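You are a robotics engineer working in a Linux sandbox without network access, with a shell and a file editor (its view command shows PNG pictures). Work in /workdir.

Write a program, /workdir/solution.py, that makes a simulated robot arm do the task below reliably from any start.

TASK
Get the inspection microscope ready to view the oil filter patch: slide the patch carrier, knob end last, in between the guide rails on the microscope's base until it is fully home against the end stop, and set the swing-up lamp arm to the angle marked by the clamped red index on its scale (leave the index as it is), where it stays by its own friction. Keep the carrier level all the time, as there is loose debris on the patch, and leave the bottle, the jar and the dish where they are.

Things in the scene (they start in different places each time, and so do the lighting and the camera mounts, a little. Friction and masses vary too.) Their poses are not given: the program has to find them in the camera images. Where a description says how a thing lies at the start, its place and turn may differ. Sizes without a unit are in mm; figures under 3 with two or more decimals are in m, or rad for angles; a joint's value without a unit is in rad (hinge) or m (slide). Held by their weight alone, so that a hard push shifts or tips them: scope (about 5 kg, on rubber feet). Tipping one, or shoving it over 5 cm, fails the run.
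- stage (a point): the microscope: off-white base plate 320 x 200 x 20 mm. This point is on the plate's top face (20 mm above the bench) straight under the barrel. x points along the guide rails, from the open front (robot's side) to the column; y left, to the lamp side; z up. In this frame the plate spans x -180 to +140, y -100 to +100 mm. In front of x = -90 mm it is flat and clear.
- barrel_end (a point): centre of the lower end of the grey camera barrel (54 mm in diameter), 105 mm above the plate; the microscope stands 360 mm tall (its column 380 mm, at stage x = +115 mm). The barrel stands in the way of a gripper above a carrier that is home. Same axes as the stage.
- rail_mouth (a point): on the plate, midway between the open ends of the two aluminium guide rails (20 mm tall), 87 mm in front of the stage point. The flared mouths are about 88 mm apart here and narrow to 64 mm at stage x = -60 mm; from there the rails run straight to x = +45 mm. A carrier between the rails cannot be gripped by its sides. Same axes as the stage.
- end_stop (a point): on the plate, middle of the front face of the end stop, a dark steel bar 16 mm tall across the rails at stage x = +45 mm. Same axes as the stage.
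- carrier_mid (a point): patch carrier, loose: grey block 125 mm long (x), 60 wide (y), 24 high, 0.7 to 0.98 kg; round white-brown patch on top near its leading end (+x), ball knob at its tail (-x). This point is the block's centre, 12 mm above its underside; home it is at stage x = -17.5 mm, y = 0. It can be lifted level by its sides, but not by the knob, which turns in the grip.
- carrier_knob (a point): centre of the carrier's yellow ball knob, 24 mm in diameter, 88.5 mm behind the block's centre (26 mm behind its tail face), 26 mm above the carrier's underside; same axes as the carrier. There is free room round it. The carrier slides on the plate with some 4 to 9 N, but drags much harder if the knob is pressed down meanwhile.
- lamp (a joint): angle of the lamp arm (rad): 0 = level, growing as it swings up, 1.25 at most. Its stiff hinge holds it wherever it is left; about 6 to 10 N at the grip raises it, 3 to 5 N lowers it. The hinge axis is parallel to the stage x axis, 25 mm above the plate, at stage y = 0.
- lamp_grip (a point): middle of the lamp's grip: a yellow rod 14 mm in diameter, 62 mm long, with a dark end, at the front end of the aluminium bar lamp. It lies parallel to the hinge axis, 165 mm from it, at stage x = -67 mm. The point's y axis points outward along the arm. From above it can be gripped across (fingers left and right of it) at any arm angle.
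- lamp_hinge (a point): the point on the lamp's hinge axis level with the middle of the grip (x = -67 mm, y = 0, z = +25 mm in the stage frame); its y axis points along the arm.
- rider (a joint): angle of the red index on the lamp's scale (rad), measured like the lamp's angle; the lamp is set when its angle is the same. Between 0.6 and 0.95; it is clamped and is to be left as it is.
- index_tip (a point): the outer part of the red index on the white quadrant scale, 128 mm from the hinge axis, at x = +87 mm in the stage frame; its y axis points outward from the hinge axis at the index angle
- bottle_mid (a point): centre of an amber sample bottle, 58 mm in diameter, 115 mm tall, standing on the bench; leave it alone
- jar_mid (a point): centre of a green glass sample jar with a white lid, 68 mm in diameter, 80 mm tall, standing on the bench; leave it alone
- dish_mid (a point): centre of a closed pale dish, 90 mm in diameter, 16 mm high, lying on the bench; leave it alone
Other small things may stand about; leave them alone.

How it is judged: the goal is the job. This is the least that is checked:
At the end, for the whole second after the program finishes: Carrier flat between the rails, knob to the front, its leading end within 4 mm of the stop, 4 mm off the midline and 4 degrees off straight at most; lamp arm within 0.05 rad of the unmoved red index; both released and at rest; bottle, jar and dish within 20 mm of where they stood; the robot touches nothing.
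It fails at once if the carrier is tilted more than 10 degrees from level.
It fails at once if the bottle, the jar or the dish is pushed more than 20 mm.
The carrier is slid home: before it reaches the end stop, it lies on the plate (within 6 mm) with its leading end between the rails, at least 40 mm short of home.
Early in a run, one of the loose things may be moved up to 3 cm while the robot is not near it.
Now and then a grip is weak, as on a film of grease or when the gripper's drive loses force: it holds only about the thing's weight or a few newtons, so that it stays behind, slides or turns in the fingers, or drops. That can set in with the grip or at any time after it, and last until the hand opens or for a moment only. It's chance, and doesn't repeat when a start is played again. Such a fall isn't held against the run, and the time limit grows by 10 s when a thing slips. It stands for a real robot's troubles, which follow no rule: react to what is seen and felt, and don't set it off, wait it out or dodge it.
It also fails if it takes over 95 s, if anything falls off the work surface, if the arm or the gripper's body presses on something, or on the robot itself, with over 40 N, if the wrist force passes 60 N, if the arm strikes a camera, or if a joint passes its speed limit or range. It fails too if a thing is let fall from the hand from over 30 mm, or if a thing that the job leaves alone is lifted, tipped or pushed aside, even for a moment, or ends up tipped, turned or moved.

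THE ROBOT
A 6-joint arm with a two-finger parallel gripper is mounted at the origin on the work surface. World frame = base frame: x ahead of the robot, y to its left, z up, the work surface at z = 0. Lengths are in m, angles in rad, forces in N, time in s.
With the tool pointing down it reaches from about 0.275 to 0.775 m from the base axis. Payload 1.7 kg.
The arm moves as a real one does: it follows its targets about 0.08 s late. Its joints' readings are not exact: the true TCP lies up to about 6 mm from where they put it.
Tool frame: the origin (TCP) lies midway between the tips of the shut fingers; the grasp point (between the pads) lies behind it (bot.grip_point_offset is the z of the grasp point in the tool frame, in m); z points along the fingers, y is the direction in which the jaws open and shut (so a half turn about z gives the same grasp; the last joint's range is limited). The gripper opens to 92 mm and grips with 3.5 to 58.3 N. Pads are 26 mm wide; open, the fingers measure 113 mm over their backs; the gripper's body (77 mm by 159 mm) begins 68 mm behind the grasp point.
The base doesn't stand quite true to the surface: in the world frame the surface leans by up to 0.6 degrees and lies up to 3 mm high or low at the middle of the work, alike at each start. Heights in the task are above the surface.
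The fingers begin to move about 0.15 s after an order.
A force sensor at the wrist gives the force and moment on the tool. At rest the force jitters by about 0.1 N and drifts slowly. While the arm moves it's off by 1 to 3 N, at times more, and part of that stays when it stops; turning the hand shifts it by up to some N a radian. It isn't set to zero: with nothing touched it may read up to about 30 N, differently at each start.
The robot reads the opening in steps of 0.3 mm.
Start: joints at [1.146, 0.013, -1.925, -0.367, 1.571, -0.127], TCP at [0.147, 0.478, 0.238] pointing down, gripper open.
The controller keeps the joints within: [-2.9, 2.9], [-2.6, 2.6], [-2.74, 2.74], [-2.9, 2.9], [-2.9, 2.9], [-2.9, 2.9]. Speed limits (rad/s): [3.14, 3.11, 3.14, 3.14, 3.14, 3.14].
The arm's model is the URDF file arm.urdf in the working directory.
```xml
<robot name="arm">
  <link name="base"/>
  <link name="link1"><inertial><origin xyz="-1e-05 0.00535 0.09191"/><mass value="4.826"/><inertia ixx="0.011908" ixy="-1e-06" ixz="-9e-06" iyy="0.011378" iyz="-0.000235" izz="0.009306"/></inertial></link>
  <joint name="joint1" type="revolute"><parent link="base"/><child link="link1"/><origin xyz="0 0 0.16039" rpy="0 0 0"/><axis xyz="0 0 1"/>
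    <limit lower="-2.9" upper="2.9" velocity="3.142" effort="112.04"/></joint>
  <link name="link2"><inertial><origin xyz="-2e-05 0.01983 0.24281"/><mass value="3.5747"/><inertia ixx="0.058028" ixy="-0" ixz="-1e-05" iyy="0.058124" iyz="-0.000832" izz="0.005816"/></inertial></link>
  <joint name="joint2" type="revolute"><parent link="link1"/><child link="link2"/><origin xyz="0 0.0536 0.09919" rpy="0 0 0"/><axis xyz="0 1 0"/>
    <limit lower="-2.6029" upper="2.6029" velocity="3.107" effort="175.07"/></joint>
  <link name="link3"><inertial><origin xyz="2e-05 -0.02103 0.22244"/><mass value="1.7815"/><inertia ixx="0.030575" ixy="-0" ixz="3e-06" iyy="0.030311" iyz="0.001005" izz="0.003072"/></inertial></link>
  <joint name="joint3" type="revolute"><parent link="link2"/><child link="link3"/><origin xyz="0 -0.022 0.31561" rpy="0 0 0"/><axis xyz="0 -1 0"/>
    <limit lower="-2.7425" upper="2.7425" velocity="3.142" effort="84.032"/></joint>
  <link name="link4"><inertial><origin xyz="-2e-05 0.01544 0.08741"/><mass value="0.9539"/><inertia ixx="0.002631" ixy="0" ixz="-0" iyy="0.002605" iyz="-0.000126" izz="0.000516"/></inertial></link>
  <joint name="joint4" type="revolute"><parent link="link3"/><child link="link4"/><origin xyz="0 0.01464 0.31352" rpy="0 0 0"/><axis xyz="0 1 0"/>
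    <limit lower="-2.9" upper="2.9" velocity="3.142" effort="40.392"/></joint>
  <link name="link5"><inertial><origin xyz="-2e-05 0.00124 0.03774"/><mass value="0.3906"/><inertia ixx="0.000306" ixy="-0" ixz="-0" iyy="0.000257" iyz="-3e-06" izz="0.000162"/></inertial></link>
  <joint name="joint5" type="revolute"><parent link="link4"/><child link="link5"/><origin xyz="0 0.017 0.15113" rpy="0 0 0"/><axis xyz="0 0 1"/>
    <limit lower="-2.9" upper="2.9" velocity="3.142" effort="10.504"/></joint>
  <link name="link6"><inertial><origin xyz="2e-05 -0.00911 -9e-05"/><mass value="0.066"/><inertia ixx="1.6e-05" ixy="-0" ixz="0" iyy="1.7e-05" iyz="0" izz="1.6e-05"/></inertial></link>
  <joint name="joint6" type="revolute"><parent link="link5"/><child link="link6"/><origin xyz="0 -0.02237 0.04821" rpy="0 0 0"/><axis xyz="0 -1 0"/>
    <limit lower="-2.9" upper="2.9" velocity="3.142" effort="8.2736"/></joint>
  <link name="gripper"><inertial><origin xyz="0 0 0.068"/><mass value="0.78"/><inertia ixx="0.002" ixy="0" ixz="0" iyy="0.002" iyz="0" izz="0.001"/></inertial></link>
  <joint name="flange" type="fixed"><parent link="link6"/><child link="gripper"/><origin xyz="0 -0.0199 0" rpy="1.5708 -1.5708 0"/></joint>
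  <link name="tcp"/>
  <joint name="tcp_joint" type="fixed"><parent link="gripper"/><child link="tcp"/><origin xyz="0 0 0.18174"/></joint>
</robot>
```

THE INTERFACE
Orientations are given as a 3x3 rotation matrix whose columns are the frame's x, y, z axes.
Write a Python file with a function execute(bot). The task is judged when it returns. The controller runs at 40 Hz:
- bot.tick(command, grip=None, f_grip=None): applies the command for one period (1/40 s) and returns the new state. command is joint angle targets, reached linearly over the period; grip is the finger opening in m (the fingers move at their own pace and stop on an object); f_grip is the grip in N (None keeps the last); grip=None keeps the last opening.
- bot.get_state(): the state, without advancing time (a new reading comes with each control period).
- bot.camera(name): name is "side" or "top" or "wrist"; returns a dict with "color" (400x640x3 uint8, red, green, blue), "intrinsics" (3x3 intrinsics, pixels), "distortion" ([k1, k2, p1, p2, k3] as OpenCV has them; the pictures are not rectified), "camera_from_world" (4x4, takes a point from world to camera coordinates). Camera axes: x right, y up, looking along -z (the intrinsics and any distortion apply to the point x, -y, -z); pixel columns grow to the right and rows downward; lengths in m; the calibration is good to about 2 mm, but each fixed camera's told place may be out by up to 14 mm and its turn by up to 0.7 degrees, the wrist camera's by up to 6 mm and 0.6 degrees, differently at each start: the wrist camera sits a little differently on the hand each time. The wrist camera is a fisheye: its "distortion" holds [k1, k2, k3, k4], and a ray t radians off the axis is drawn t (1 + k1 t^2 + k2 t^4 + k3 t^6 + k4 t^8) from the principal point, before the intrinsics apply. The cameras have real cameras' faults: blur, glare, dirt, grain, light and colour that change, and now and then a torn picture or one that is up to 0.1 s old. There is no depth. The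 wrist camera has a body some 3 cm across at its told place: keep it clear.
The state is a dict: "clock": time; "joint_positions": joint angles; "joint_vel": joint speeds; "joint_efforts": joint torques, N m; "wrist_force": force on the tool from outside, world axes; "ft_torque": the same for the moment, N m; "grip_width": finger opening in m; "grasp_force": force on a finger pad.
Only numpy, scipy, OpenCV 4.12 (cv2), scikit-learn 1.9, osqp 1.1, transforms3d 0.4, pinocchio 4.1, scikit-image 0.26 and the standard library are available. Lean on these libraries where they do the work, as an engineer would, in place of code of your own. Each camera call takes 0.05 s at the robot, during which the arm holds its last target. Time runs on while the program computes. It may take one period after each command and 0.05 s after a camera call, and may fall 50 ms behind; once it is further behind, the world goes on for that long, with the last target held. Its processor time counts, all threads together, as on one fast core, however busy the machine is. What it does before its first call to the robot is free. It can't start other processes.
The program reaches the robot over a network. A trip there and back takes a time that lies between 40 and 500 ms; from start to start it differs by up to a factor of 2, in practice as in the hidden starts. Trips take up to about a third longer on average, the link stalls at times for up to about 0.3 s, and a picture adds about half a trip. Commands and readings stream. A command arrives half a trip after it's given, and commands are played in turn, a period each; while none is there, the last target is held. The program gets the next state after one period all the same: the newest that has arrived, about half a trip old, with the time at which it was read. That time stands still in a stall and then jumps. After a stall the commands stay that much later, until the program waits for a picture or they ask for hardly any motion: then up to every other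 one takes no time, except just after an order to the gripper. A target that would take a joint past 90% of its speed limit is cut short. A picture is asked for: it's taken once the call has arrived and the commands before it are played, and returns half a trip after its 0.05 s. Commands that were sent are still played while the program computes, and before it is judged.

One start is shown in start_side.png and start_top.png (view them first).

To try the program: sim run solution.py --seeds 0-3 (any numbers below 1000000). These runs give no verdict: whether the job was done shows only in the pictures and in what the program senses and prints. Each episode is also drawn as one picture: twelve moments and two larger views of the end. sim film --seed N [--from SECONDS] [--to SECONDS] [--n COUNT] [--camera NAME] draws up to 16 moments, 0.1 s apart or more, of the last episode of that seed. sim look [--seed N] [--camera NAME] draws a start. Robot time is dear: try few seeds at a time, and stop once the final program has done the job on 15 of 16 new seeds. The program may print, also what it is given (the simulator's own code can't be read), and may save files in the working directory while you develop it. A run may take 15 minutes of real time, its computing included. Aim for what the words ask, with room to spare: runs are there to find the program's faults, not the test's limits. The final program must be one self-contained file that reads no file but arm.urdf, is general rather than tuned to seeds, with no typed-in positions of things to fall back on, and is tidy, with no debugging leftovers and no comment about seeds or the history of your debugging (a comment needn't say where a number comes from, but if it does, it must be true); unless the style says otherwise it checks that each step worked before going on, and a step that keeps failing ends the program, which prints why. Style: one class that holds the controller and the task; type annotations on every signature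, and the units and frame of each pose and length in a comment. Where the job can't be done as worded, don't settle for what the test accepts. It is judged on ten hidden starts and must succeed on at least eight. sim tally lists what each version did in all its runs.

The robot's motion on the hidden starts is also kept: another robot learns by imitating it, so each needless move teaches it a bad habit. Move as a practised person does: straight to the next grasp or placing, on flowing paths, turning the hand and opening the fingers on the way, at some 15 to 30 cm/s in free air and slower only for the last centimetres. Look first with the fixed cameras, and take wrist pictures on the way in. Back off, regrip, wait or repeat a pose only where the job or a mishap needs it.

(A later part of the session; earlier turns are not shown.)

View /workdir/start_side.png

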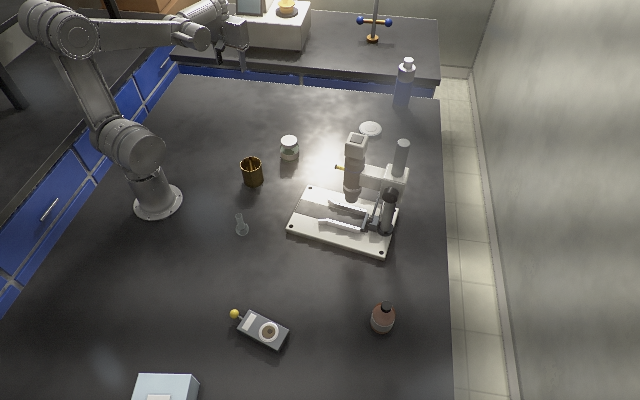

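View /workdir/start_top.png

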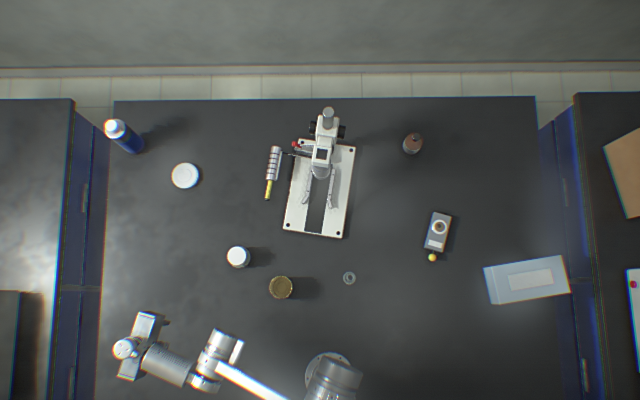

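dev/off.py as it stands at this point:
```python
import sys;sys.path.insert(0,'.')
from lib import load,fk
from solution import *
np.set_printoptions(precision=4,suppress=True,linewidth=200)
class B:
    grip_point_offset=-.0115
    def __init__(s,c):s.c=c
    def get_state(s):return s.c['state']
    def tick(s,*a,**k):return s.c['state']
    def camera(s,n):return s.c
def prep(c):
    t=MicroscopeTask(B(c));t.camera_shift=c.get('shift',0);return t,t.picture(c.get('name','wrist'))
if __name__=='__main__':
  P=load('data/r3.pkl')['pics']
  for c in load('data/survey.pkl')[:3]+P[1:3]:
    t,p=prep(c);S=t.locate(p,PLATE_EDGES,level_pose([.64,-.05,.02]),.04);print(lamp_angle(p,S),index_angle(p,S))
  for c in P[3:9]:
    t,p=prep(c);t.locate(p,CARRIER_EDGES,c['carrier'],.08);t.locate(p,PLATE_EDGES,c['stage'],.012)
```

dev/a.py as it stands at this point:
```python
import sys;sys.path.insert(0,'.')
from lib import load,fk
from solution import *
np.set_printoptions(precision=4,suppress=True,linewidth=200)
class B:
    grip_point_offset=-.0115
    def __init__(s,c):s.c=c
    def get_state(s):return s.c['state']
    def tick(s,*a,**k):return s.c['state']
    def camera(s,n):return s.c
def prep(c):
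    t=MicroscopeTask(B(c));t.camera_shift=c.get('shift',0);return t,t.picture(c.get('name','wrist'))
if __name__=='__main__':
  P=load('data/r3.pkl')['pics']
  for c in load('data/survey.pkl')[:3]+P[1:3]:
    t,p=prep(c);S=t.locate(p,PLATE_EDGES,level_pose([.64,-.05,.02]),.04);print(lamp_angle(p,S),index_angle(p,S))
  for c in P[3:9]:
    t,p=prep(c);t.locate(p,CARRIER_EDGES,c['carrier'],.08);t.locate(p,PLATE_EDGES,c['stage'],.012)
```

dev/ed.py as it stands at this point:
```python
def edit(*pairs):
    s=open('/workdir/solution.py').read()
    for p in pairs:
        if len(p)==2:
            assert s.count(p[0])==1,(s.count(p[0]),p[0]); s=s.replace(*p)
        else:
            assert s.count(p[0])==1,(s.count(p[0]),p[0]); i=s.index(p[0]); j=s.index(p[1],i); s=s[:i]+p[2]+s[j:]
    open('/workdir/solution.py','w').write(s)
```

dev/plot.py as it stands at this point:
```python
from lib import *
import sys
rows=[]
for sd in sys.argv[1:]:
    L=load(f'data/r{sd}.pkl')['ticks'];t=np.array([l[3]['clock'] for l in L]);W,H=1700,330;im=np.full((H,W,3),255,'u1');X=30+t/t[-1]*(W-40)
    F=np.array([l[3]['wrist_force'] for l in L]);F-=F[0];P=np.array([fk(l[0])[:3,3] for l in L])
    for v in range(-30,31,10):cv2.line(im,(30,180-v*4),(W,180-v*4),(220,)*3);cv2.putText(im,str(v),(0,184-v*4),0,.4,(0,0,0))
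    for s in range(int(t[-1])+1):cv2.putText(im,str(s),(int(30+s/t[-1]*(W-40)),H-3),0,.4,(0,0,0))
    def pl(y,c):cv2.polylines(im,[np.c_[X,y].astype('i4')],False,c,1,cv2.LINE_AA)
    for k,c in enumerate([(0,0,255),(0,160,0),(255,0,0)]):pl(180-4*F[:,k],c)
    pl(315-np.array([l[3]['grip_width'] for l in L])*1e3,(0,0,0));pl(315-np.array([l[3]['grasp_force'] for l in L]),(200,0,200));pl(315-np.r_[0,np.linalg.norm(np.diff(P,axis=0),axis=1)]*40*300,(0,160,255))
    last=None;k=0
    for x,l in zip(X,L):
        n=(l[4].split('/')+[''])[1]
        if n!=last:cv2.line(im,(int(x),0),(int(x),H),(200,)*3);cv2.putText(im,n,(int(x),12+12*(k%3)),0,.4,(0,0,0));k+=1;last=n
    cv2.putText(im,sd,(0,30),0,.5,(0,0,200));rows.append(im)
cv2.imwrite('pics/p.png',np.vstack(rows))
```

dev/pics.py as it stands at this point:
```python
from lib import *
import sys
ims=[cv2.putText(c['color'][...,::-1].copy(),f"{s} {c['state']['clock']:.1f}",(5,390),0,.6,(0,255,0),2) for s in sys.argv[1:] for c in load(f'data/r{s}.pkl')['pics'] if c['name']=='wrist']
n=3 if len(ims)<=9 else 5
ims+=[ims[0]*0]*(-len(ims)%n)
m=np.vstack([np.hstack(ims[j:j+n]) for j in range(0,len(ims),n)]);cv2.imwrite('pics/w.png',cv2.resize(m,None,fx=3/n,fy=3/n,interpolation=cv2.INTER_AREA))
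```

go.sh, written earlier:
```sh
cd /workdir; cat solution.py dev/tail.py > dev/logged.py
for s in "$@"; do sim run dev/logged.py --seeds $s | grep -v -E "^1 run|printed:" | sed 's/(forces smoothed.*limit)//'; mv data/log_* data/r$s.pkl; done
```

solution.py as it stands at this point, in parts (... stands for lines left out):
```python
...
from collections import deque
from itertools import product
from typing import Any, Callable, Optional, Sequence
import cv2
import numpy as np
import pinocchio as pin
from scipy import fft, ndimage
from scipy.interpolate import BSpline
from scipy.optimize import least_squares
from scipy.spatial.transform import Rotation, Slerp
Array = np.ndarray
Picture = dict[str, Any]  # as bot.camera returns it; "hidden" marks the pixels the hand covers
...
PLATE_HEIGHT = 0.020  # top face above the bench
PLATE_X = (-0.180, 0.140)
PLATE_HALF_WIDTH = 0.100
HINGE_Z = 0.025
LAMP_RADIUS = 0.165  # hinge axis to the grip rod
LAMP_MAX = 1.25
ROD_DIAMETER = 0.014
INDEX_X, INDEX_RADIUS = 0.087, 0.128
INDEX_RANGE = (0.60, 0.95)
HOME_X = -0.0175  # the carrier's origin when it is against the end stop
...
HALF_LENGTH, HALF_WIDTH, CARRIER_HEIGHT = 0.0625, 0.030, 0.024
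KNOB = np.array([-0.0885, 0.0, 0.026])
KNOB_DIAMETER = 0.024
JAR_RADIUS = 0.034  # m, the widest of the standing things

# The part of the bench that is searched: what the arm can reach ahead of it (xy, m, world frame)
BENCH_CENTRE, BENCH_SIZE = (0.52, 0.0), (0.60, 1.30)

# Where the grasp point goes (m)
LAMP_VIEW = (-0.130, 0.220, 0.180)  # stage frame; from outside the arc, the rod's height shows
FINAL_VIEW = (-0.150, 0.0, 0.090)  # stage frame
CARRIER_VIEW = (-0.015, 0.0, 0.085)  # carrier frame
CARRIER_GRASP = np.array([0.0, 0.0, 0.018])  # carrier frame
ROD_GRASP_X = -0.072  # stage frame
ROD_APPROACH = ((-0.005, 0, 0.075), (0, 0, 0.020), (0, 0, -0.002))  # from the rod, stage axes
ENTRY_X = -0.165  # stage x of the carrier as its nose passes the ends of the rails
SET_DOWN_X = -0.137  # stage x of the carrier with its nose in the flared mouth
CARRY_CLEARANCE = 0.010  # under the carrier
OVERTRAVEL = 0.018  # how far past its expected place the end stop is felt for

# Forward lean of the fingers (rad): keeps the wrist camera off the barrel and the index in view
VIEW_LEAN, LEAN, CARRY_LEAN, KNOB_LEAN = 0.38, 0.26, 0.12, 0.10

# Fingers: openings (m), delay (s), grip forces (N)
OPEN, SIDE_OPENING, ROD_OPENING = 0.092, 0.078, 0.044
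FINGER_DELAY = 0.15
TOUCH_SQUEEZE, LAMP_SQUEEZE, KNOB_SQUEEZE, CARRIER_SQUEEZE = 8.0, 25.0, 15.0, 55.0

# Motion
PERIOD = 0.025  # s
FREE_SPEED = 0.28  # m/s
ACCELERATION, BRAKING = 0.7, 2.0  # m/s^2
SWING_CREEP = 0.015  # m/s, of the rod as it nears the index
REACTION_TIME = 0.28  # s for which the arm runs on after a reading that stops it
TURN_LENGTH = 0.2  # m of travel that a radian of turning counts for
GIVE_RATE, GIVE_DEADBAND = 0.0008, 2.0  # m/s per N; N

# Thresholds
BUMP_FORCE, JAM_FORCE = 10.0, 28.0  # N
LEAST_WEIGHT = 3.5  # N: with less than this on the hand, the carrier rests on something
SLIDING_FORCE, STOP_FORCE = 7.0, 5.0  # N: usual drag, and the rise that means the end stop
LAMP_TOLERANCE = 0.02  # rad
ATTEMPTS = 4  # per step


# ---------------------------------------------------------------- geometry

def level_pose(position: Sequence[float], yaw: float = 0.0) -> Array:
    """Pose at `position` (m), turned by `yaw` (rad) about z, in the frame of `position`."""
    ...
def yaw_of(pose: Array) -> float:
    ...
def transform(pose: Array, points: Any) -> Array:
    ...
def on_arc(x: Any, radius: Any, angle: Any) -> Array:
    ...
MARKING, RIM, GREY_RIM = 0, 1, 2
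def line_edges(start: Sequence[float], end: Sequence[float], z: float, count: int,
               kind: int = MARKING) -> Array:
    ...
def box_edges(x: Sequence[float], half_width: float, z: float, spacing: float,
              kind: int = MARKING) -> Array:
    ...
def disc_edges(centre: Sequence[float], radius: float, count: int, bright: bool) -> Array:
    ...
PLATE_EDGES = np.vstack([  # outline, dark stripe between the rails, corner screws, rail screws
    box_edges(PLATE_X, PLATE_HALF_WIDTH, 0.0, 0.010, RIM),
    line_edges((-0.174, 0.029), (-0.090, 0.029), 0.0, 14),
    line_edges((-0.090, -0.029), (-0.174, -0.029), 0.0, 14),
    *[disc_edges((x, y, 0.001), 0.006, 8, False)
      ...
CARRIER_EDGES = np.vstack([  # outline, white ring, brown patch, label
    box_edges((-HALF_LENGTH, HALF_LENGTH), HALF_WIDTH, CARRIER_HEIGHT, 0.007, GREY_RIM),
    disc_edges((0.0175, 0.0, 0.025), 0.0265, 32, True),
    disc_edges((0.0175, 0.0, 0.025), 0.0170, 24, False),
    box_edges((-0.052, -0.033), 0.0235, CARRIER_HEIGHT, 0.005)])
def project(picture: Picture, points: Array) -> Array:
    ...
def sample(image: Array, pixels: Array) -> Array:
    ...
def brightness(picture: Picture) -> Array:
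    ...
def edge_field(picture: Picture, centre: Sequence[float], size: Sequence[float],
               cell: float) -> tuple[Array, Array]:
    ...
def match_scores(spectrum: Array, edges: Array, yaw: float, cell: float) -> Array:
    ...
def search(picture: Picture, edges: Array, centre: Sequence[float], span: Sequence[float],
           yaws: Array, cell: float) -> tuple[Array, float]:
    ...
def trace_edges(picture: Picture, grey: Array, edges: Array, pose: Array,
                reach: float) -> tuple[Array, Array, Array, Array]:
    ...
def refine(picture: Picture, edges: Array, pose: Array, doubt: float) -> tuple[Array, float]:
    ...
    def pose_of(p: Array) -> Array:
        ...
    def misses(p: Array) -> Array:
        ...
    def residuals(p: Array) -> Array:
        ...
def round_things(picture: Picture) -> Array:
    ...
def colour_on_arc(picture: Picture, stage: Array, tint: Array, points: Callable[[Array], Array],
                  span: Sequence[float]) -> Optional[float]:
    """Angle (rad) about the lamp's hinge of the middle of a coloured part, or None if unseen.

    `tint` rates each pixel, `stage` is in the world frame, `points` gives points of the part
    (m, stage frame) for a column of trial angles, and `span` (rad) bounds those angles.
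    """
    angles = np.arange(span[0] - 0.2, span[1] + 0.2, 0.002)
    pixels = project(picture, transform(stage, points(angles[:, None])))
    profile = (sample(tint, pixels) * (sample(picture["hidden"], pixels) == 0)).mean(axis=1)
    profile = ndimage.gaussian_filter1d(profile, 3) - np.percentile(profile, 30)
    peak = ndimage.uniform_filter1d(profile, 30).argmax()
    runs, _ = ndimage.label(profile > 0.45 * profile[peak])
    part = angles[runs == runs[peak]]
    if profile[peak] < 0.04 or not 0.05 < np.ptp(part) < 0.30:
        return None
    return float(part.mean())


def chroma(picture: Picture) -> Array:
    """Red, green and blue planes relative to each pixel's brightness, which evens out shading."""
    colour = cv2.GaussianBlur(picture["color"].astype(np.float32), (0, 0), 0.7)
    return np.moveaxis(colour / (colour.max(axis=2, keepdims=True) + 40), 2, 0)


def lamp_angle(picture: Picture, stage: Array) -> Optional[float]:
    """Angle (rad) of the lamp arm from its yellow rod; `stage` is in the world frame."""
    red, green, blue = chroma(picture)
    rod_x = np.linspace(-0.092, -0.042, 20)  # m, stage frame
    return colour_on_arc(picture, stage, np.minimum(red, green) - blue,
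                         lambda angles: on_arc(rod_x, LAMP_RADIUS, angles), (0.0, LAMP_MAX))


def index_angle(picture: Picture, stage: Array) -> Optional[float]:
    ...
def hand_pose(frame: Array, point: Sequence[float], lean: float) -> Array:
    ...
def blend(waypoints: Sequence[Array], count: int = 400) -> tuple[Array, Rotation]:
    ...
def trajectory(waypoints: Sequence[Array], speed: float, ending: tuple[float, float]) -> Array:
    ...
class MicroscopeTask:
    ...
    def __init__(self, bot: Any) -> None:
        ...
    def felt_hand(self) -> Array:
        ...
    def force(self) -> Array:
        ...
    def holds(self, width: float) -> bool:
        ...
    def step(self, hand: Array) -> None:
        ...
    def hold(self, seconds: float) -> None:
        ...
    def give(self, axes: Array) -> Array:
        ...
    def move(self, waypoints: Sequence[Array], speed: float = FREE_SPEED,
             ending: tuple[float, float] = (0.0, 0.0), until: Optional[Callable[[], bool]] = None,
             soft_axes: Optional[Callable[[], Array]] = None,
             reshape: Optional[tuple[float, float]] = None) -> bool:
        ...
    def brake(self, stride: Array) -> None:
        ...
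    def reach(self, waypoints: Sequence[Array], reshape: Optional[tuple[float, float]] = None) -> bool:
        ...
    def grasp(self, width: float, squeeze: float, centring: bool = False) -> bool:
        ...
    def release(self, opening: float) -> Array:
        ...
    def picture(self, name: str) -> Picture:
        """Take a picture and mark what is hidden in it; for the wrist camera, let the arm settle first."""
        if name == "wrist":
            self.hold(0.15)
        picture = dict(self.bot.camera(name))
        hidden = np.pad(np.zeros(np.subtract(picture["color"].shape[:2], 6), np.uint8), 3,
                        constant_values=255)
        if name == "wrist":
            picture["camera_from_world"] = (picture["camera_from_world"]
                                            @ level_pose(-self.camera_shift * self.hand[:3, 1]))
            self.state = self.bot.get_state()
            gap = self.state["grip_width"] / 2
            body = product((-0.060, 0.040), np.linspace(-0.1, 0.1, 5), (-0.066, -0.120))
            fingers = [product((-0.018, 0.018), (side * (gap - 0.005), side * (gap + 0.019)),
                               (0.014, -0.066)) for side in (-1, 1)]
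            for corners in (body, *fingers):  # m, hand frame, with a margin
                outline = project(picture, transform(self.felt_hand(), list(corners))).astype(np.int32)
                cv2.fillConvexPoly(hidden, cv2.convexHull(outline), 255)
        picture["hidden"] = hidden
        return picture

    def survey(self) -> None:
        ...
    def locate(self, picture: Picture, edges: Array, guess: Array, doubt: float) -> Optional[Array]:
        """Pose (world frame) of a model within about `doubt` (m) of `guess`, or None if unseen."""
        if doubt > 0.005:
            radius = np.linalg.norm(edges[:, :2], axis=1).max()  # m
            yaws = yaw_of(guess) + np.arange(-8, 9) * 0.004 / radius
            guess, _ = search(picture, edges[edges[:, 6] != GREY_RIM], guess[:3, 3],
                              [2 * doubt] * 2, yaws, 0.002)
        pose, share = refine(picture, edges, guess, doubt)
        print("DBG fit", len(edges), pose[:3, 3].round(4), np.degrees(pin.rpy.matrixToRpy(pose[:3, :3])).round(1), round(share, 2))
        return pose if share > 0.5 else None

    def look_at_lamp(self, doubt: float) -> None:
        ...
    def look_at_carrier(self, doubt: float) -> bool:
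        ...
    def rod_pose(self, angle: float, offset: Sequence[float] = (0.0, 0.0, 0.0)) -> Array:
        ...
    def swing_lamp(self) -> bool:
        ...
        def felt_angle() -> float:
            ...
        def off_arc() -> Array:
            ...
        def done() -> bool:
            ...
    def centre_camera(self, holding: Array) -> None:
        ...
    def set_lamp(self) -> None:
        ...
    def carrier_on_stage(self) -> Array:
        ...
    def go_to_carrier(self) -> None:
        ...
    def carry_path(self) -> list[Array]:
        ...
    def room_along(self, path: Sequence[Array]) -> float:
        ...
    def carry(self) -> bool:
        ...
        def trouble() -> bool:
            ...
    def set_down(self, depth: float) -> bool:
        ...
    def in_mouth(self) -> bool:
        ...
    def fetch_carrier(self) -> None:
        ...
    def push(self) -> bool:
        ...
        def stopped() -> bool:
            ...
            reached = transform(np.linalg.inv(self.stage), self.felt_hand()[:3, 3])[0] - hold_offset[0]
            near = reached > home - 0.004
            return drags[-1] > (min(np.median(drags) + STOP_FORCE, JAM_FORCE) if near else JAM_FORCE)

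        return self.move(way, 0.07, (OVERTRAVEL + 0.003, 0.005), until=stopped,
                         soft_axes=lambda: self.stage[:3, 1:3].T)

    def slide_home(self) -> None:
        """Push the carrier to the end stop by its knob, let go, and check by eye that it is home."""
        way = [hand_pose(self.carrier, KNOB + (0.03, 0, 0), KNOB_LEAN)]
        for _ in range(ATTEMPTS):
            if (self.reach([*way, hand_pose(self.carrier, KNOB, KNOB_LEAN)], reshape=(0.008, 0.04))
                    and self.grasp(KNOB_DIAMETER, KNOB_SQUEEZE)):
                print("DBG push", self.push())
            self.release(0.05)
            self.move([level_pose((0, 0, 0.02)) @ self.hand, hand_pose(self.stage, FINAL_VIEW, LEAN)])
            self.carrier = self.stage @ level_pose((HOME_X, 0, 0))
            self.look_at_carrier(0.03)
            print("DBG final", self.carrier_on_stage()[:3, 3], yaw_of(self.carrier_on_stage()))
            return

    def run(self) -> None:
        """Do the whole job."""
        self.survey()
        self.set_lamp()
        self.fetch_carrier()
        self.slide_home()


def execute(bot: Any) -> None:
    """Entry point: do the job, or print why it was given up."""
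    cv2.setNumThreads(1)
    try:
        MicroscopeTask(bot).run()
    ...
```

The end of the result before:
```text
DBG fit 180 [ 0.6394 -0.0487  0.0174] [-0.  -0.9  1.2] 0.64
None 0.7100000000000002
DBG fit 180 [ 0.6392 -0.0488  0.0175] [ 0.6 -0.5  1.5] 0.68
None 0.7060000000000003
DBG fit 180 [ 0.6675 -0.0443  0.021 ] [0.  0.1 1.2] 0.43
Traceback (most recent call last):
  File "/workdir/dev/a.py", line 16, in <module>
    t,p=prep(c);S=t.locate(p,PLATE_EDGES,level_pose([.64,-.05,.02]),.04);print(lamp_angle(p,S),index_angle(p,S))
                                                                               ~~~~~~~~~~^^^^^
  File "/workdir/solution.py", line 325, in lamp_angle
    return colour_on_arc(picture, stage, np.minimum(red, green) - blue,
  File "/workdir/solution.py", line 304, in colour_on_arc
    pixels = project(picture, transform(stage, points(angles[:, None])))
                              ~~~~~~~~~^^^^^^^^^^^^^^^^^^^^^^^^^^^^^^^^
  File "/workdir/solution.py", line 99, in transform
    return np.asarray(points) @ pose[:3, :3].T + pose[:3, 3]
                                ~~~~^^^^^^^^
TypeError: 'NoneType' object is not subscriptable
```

```bash
cd /workdir; cat > dev/a.py <<'E'
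from off import *
P=load('data/r3.pkl')['pics'];ims=[]
for c in load('data/survey.pkl')[2:3]+P[1:3]+P[4:5]:
    t,p=prep(c);G,s=search(p,PLATE_EDGES,np.array([.64,-.05,.02]),[.08]*2,np.arange(-8,9)*.02,.002);print(G[:3,3],yaw_of(G),s)
    S,sh=refine(p,PLATE_EDGES,level_pose([.639,-.0485,.018],.025),.04);print(S[:3,3],sh)
    im=cv2.resize(p['color'][...,::-1],None,fx=1.5,fy=1.5);im[cv2.resize(p['hidden'],None,fx=1.5,fy=1.5)>0,0]=160
    e,f,n,d=trace_edges(p,brightness(p),PLATE_EDGES,S,2.5);u=project(p,transform(S,e[:,:3]))
    for a,b,k in zip(u,f,d):cv2.circle(im,tuple(np.rint(a*1.5+.25).astype(int).tolist()),1,(0,255,0) if k and np.linalg.norm(a-b)<1 else (0,0,255),-1)
    ims.append(im)
cv2.imwrite('pics/a.png',np.vstack([np.hstack(ims[:2]),np.hstack(ims[2:])]))
for c in P[3:9]:
    t,p=prep(c);t.locate(p,CARRIER_EDGES,c['carrier'],.08);t.locate(p,PLATE_EDGES,c['stage'],.012)
E
python dev/a.py
```

View /workdir/pics/a.png

```text
[ 0.67  -0.044  0.02 ] 0.02 0.2228366732597351
[ 0.6381 -0.0452  0.0209] 0.5652173913043478
[ 0.638 -0.044  0.02 ] 0.02 0.37543582916259766
[ 0.639  -0.0487  0.0172] 0.7051282051282052
[ 0.64  -0.046  0.02 ] 0.0 0.21365386247634888
[ 0.6384 -0.0475  0.0202] 0.6388888888888888
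[ 0.676 -0.048  0.02 ] 0.02 0.2351353019475937
[ 0.6408 -0.0487  0.02  ] 0.8163265306122449
DBG fit 136 [ 0.512  -0.4289 -0.0011] [  0.   -0.  -33.7] 0.62
DBG fit 180 [ 0.6427 -0.0465  0.0191] [ 0.  -0.   2.5] 0.0
DBG fit 136 [ 0.5027 -0.0519  0.021 ] [ 0.1 -0.   1.7] 0.76
DBG fit 180 [ 0.641  -0.0487  0.0202] [ 0.3 -0.3  1.2] 0.84
DBG fit 136 [ 0.5043 -0.0441  0.0219] [ -0.   -0.  -25.7] 0.5
DBG fit 180 [ 0.6468 -0.0483  0.0204] [ 0.  -0.2  1.2] 0.72
DBG fit 136 [ 0.5043 -0.044   0.0207] [  0.    0.  -25.8] 0.47
DBG fit 180 [ 0.6408 -0.0484  0.02  ] [-0.1 -0.2  1.1] 0.84
DBG fit 136 [ 0.5043 -0.0603  0.0138] [ 0.1 -0.  28.1] 0.69
DBG fit 180 [ 0.6403 -0.048   0.02  ] [ 0.2 -0.1  1.2] 0.8
DBG fit 136 [ 0.5038 -0.0546  0.026 ] [ 0.  -0.1 14.2] 0.49
DBG fit 180 [ 0.6408 -0.0484  0.0201] [-0.1 -0.2  1.1] 0.82
```

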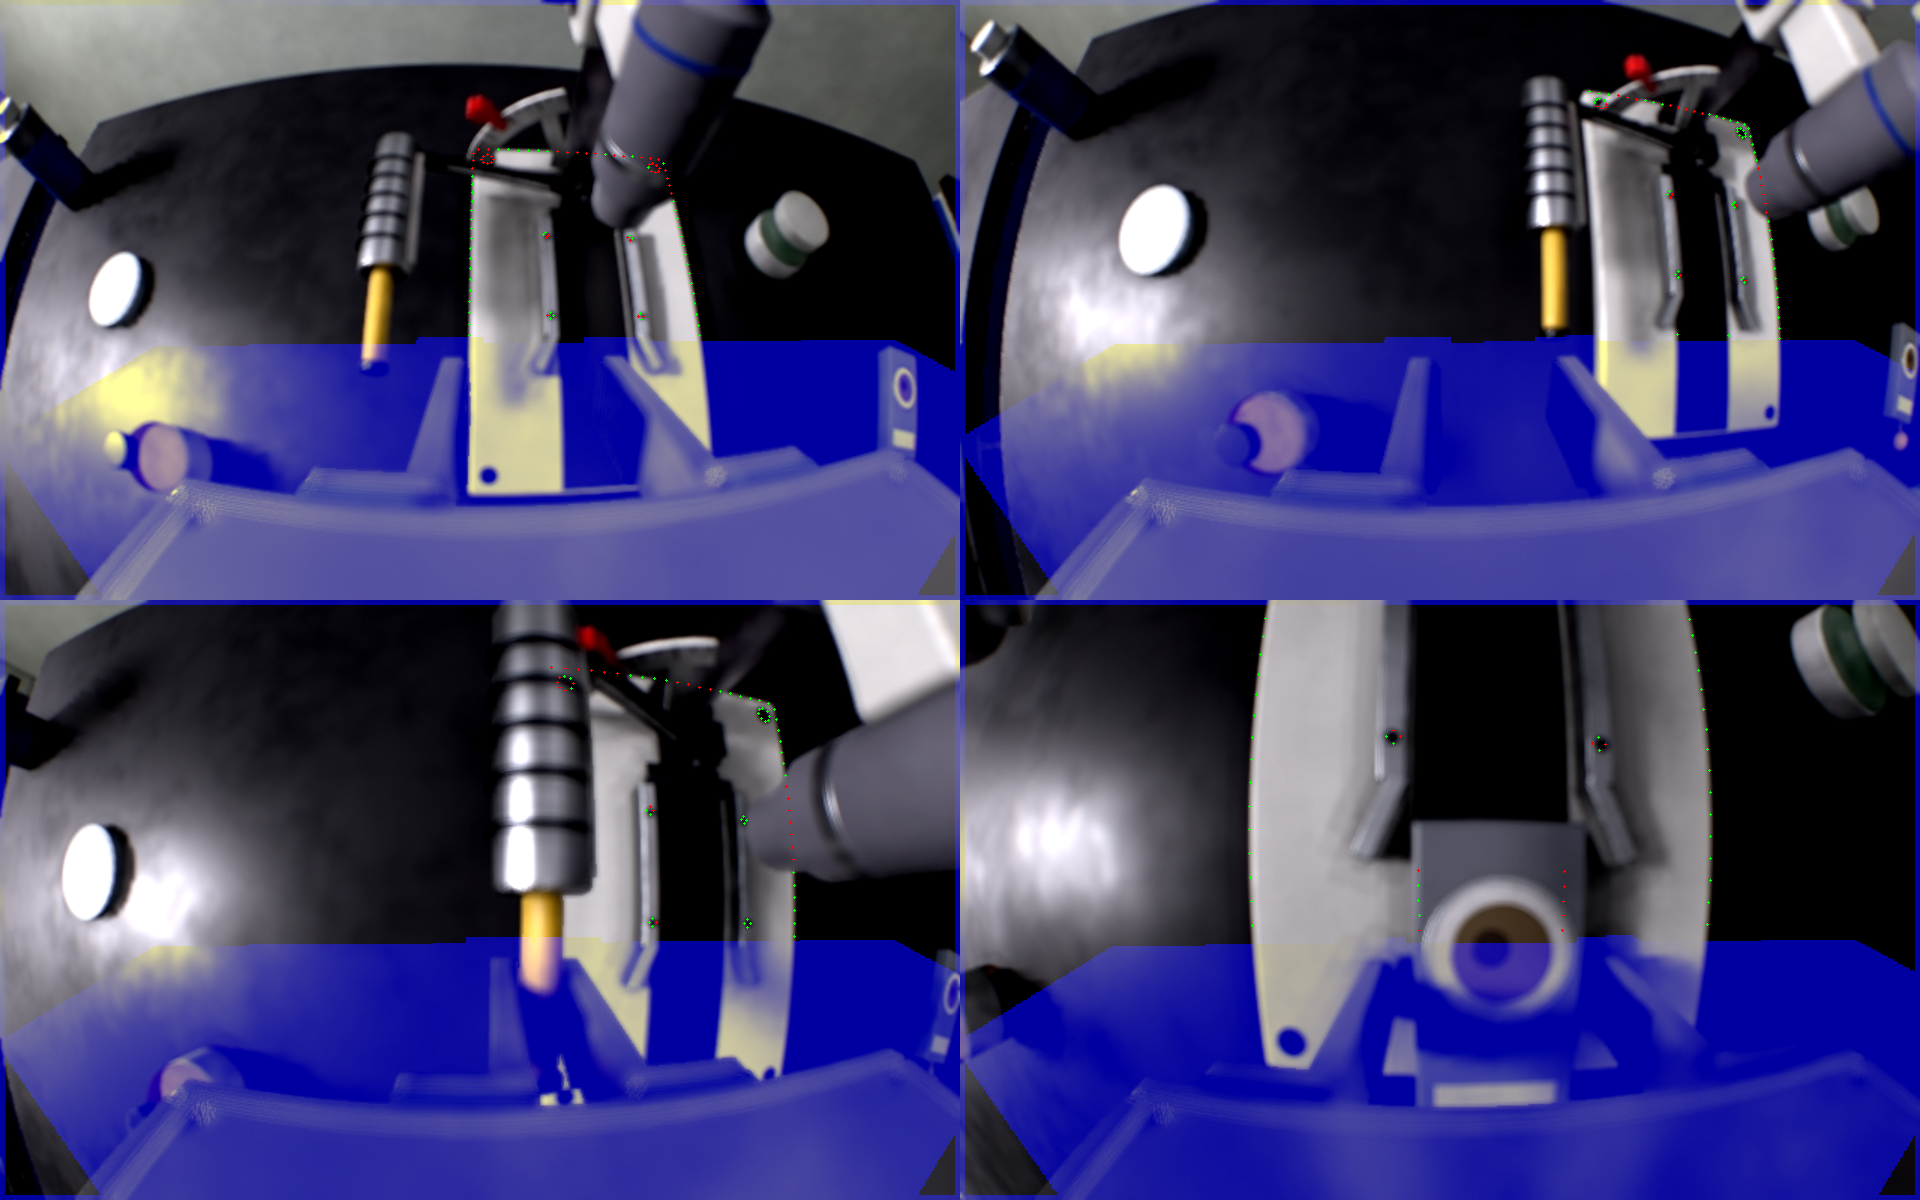

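```bash
cd /workdir; cat > dev/e.py <<'E'
from ed import edit
edit(
('            body = product','            for corners in','''            body = product((-0.200, 0.012), (-0.12, 0.0, 0.12), (-0.068,))
            fingers = [[(x, side * (gap + y), z) for x in (-0.014, 0.014)
                        for y, z in ((-0.003, 0.012), (0.008, 0.012), (0.0, -0.068), (0.017, -0.068))]
                       for side in (-1, 1)]
'''),
('            yaws = yaw_of(guess) + np.arange(-8, 9) * 0.004 / radius\n','''            count = min(round(doubt / 0.005), 12)
            yaws = yaw_of(guess) + np.arange(-count, count + 1) * 0.003 / radius
'''),
('(-0.130, 0.220, 0.180)','(-0.130, 0.240, 0.180)'),
('np.linspace(-0.092, -0.042, 20)','np.linspace(-0.090, -0.040, 20)'),
('''    profile = (sample(tint, pixels) * (sample(picture["hidden"], pixels) == 0)).mean(axis=1)
''','''    profile = sample(tint, pixels).mean(axis=1)
'''),
('    part = angles[runs','def chroma','''    part = runs == runs[peak]
    if profile[peak] < 0.04 or not 0.05 < np.ptp(angles[part]) < 0.35:
        return None
    track = pixels[part].mean(axis=1)
    across = np.linalg.norm(track - track[0], axis=1)  # px
    return float(np.interp(across[-1] / 2, across, angles[part]))


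'''),
('    def slide_home','    def run','''    def slide_home(self) -> None:
        """Push the carrier to the end stop by its knob, let go, and check by eye that it is home."""
        approach = (0.03, 0.0, 0.0)  # m, from the knob: the open fingers run back along the block
        for _ in range(ATTEMPTS):
            if (self.reach([hand_pose(self.carrier, point, KNOB_LEAN) for point in (KNOB + approach, KNOB)],
                           reshape=(0.008, KNOB_OPENING))
                    and self.grasp(KNOB_DIAMETER, KNOB_SQUEEZE)):
                print("DBG push", self.push())
            knob = self.release(KNOB_OPENING)[:3, 3]
            self.carrier = level_pose(knob, yaw_of(self.stage)) @ level_pose(-KNOB)
            self.move([level_pose((0, 0, 0.02)) @ self.hand, hand_pose(self.stage, FINAL_VIEW, LEAN)])
            if not self.look_at_carrier(0.12):
                raise RuntimeError("the wrist camera does not show the carrier on the plate")
            x, y, _ = self.carrier_on_stage()[:3, 3]
            print("DBG final", x - HOME_X, y, yaw_of(self.carrier_on_stage()))
            if HOME_X - x < HOME_TOLERANCE and abs(y) < 0.004:
                return
            print(f"The carrier is {1000 * (HOME_X - x):.0f} mm short of home: pushing again.")
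            approach = (0.0, 0.0, 0.03)
        raise RuntimeError("the carrier could not be pushed home")

'''),
('OPEN, SIDE_OPENING, ROD_OPENING = 0.092, 0.078, 0.044','OPEN, SIDE_OPENING, KNOB_OPENING, ROD_OPENING = 0.092, 0.078, 0.046, 0.044'),
('ATTEMPTS = 4','HOME_TOLERANCE = 0.002  # m\nATTEMPTS = 4'),
)
E
python dev/e.py; python dev/off.py; bash dev/go.sh 0 1 9 11; python dev/plot.py 0 1 9 11; python dev/pics.py 0 1 9 11
```

View /workdir/pics/p.png

View /workdir/pics/w.png

```text
DBG fit 180 [ 0.6396 -0.0487  0.017 ] [-0.1 -0.8  1.2] 0.65
None 0.7156476374808439
DBG fit 180 [ 0.639  -0.0486  0.0179] [ 0.6 -0.6  1.5] 0.72
None 0.7086494517785198
DBG fit 180 [ 0.6681 -0.0447  0.0201] [ 0.3 -0.1  1.5] 0.51
None 1.0621761109401526
DBG fit 180 [ 0.6385 -0.0481  0.0179] [ 0.5 -0.3  1.4] 0.81
0.26171787872974284 0.7066988511367178
DBG fit 180 [ 0.6385 -0.0477  0.02  ] [ 0.6 -0.4  1.3] 0.7
0.7156473565290564 0.7434846981489431
DBG fit 136 [ 0.5099 -0.4342  0.0036] [  0.   -0.1 -13.7] 0.85
DBG fit 180 [ 0.6421 -0.0467  0.0225] [-0.4  0.   1.5] 0.64
DBG fit 136 [ 0.5053 -0.0429  0.018 ] [  0.2  -0.1 -32.4] 0.61
DBG fit 180 [ 0.6409 -0.0481  0.0196] [-0.3 -0.3  1.1] 0.68
DBG fit 136 [ 0.5053 -0.0426  0.0171] [  0.1  -0.1 -33.5] 0.66
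DBG fit 180 [ 0.6409 -0.0481  0.0197] [-0.3 -0.3  1.1] 0.69
DBG fit 136 [ 0.5052 -0.0428  0.0168] [  0.2  -0.1 -33. ] 0.66
DBG fit 180 [ 0.6408 -0.0481  0.0197] [-0.4 -0.3  1.1] 0.69
DBG fit 136 [ 0.5027 -0.0521  0.0182] [0.1 0.2 1.2] 0.77
DBG fit 180 [ 0.6403 -0.048   0.0199] [ 0.1 -0.2  1.2] 0.74
DBG fit 136 [ 0.5032 -0.0521  0.0175] [ 0.2 -0.2 -0.4] 0.68
DBG fit 180 [ 0.6411 -0.0479  0.0194] [-0.6 -0.2  1.1] 0.72
seed 0: ran (15.88 s, 0.25 s of it while the program computed)
  peaks : {'wrist_N': 16.7, 'joint_speed': 0.29}
    DBG fit 180 [ 0.665  -0.0373  0.0152] [  0.8  -0.2 -11.4] 0.82
    DBG lamp 0.12028938013817451 index 0.8342945411093131 t 3.175
    DBG fit 180 [ 0.6641 -0.0387  0.0154] [ -0.1  -0.5 -11. ] 0.66
    DBG lamp 0.7761421091097567 index 0.8342945411093131 t 8.0167
    DBG camera miss -0.0015835644653836975 [0.02730634 0.22237099 0.16426179]
    The lamp is +0.058 rad from the index: gripping it again.
    DBG fit 180 [ 0.664  -0.0373  0.0154] [ -0.1  -0.4 -10.8] 0.6
    DBG lamp 0.8169214817108943 index 0.8342945411093131 t 10.2583
    DBG camera miss -0.0002771185396005306 [-0.06600204  0.13580374 -0.08096103]
    DBG fit 136 [ 0.5407 -0.3239 -0.0064] [ 0.   0.1 -0.6] 0.18
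    DBG fit 136 [ 0.5418 -0.3236 -0.0033] [-0.   0.   1.1] 0.17
    DBG fit 136 [ 5.412e-01 -3.230e-01 -5.000e-04] [0.  0.  0.5] 0.14
    DBG fit 136 [ 0.5411 -0.3236 -0.0039] [ 0.   0.  -0.4] 0.13
    Stopped: the wrist camera does not show the carrier.
seed 0 drawn, picture: /workdir/pics/film_21_0.png
seed 1: ran (26.33 s, 0.33 s of it while the program computed)
  peaks : {'wrist_N': 21.97, 'joint_speed': 0.24}
    DBG fit 180 [0.6747 0.066  0.0166] [ 0.2 -0.2  9.8] 0.88
    DBG lamp 0.11251635208618396 index 0.7744720884793653 t 2.725
    DBG fit 180 [0.6746 0.0658 0.0171] [-0.1 -0.5 10.2] 0.6
    DBG lamp 0.7432971621466241 index 0.7744720884793653 t 7.5167
    DBG camera miss 0.003943590848562631 [-0.26454778  0.05458847 -0.00606355]
    The lamp is +0.031 rad from the index: gripping it again.
    DBG fit 180 [0.6752 0.0628 0.0192] [ 0.4 -0.4 10. ] 0.62
    DBG lamp 0.7618723216754175 index 0.7744720884793653 t 9.5917
    DBG camera miss 0.00036557421825896127 [0.14526007 0.30618174 0.01004296]
    DBG fit 136 [ 0.4701 -0.4209  0.0012] [ 0.2 -0.   0.9] 0.69
    DBG bow 0.0 0.03944773269992685
    DBG fit 136 [0.5424 0.0379 0.0222] [ 0.1  0.1 12.3] 0.56
    DBG fit 180 [0.677  0.063  0.0202] [-1.6 -0.3  9.5] 0.59
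    DBG nose [-0.0744  0.0004  0.0025] 0.04953888748911811
    DBG push True
    DBG fit 136 [0.6587 0.0602 0.0208] [-0.1  0.5  9.1] 0.63
    DBG fit 180 [0.6769 0.0616 0.0186] [ 0.4 -0.2  9.7] 0.88
    DBG final -0.0007042465538453363 0.0016838113109206299 -0.00998042259451466
seed 1 drawn, picture: /workdir/pics/film_22_1.png
seed 9: ran (13.6 s, 0.26 s of it while the program computed)
  peaks : {'wrist_N': 17.16, 'joint_speed': 0.18}
    DBG fit 180 [0.6783 0.0187 0.0206] [ 0.3 -0.6  5.6] 0.82
    DBG lamp 0.22866432379175822 index 0.9426968444002576 t 2.9583
    DBG fit 180 [0.6792 0.0191 0.0215] [ 0.4 -0.6  5.7] 0.6
    DBG lamp 0.9186897981003074 index 0.9426968444002576 t 7.5833
    DBG camera miss -0.0019411841382329807 [-0.1431729   0.08444956 -0.04093882]
    The lamp is +0.024 rad from the index: gripping it again.
    DBG fit 180 [0.679  0.0211 0.022 ] [ 0.4 -0.6  5.7] 0.57
    DBG lamp 0.9186683691957443 index 0.9426968444002576 t 9.125
    DBG camera miss -0.000248858561980438 [0.07500744 0.01907946 0.04541904]
    The lamp is +0.024 rad from the index: gripping it again.
    DBG fit 180 [0.6789 0.0216 0.0225] [ 0.5 -0.5  5.7] 0.57
    DBG lamp 0.9176020031940523 index 0.9426968444002576 t 10.675
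    DBG camera miss 0.00016045568385835408 [ 0.11070346 -0.06168424 -0.01342858]
    The lamp is +0.025 rad from the index: gripping it again.
    DBG fit 180 [0.6789 0.0214 0.0223] [ 0.5 -0.6  5.7] 0.57
    DBG lamp 0.9175977304649882 index 0.9426968444002576 t 12.225
    DBG camera miss -3.8416610502584026e-05 [-0.02269716 -0.06935548 -0.15379353]
    The lamp is +0.025 rad from the index: gripping it again.
    Stopped: the lamp arm could not be brought to the index.
seed 9 drawn, picture: /workdir/pics/film_23_9.png
seed 11: ran (6.08 s, 0.47 s of it while the program computed)
  peaks : {'wrist_N': 0.65, 'joint_speed': 0.17}
    DBG fit 180 [0.6459 0.0115 0.0155] [  0.1  -0.2 -11.7] 0.85
    DBG lamp None index 0.7917125682276853 t 3.0
    DBG fit 180 [0.6459 0.0117 0.0157] [  0.1  -0.1 -11.7] 0.83
    DBG lamp None index 0.7917036270666181 t 3.5417
    DBG fit 180 [0.6459 0.0116 0.0157] [  0.1  -0.1 -11.8] 0.83
    DBG lamp None index 0.79068971256416 t 4.0833
    DBG fit 180 [0.646  0.0117 0.0157] [  0.1  -0.1 -11.7] 0.82
    DBG lamp None index 0.791703961806311 t 4.625
    Stopped: the wrist camera does not show the plate, the lamp and the index.
seed 11 drawn, picture: /workdir/pics/film_24_11.png
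```

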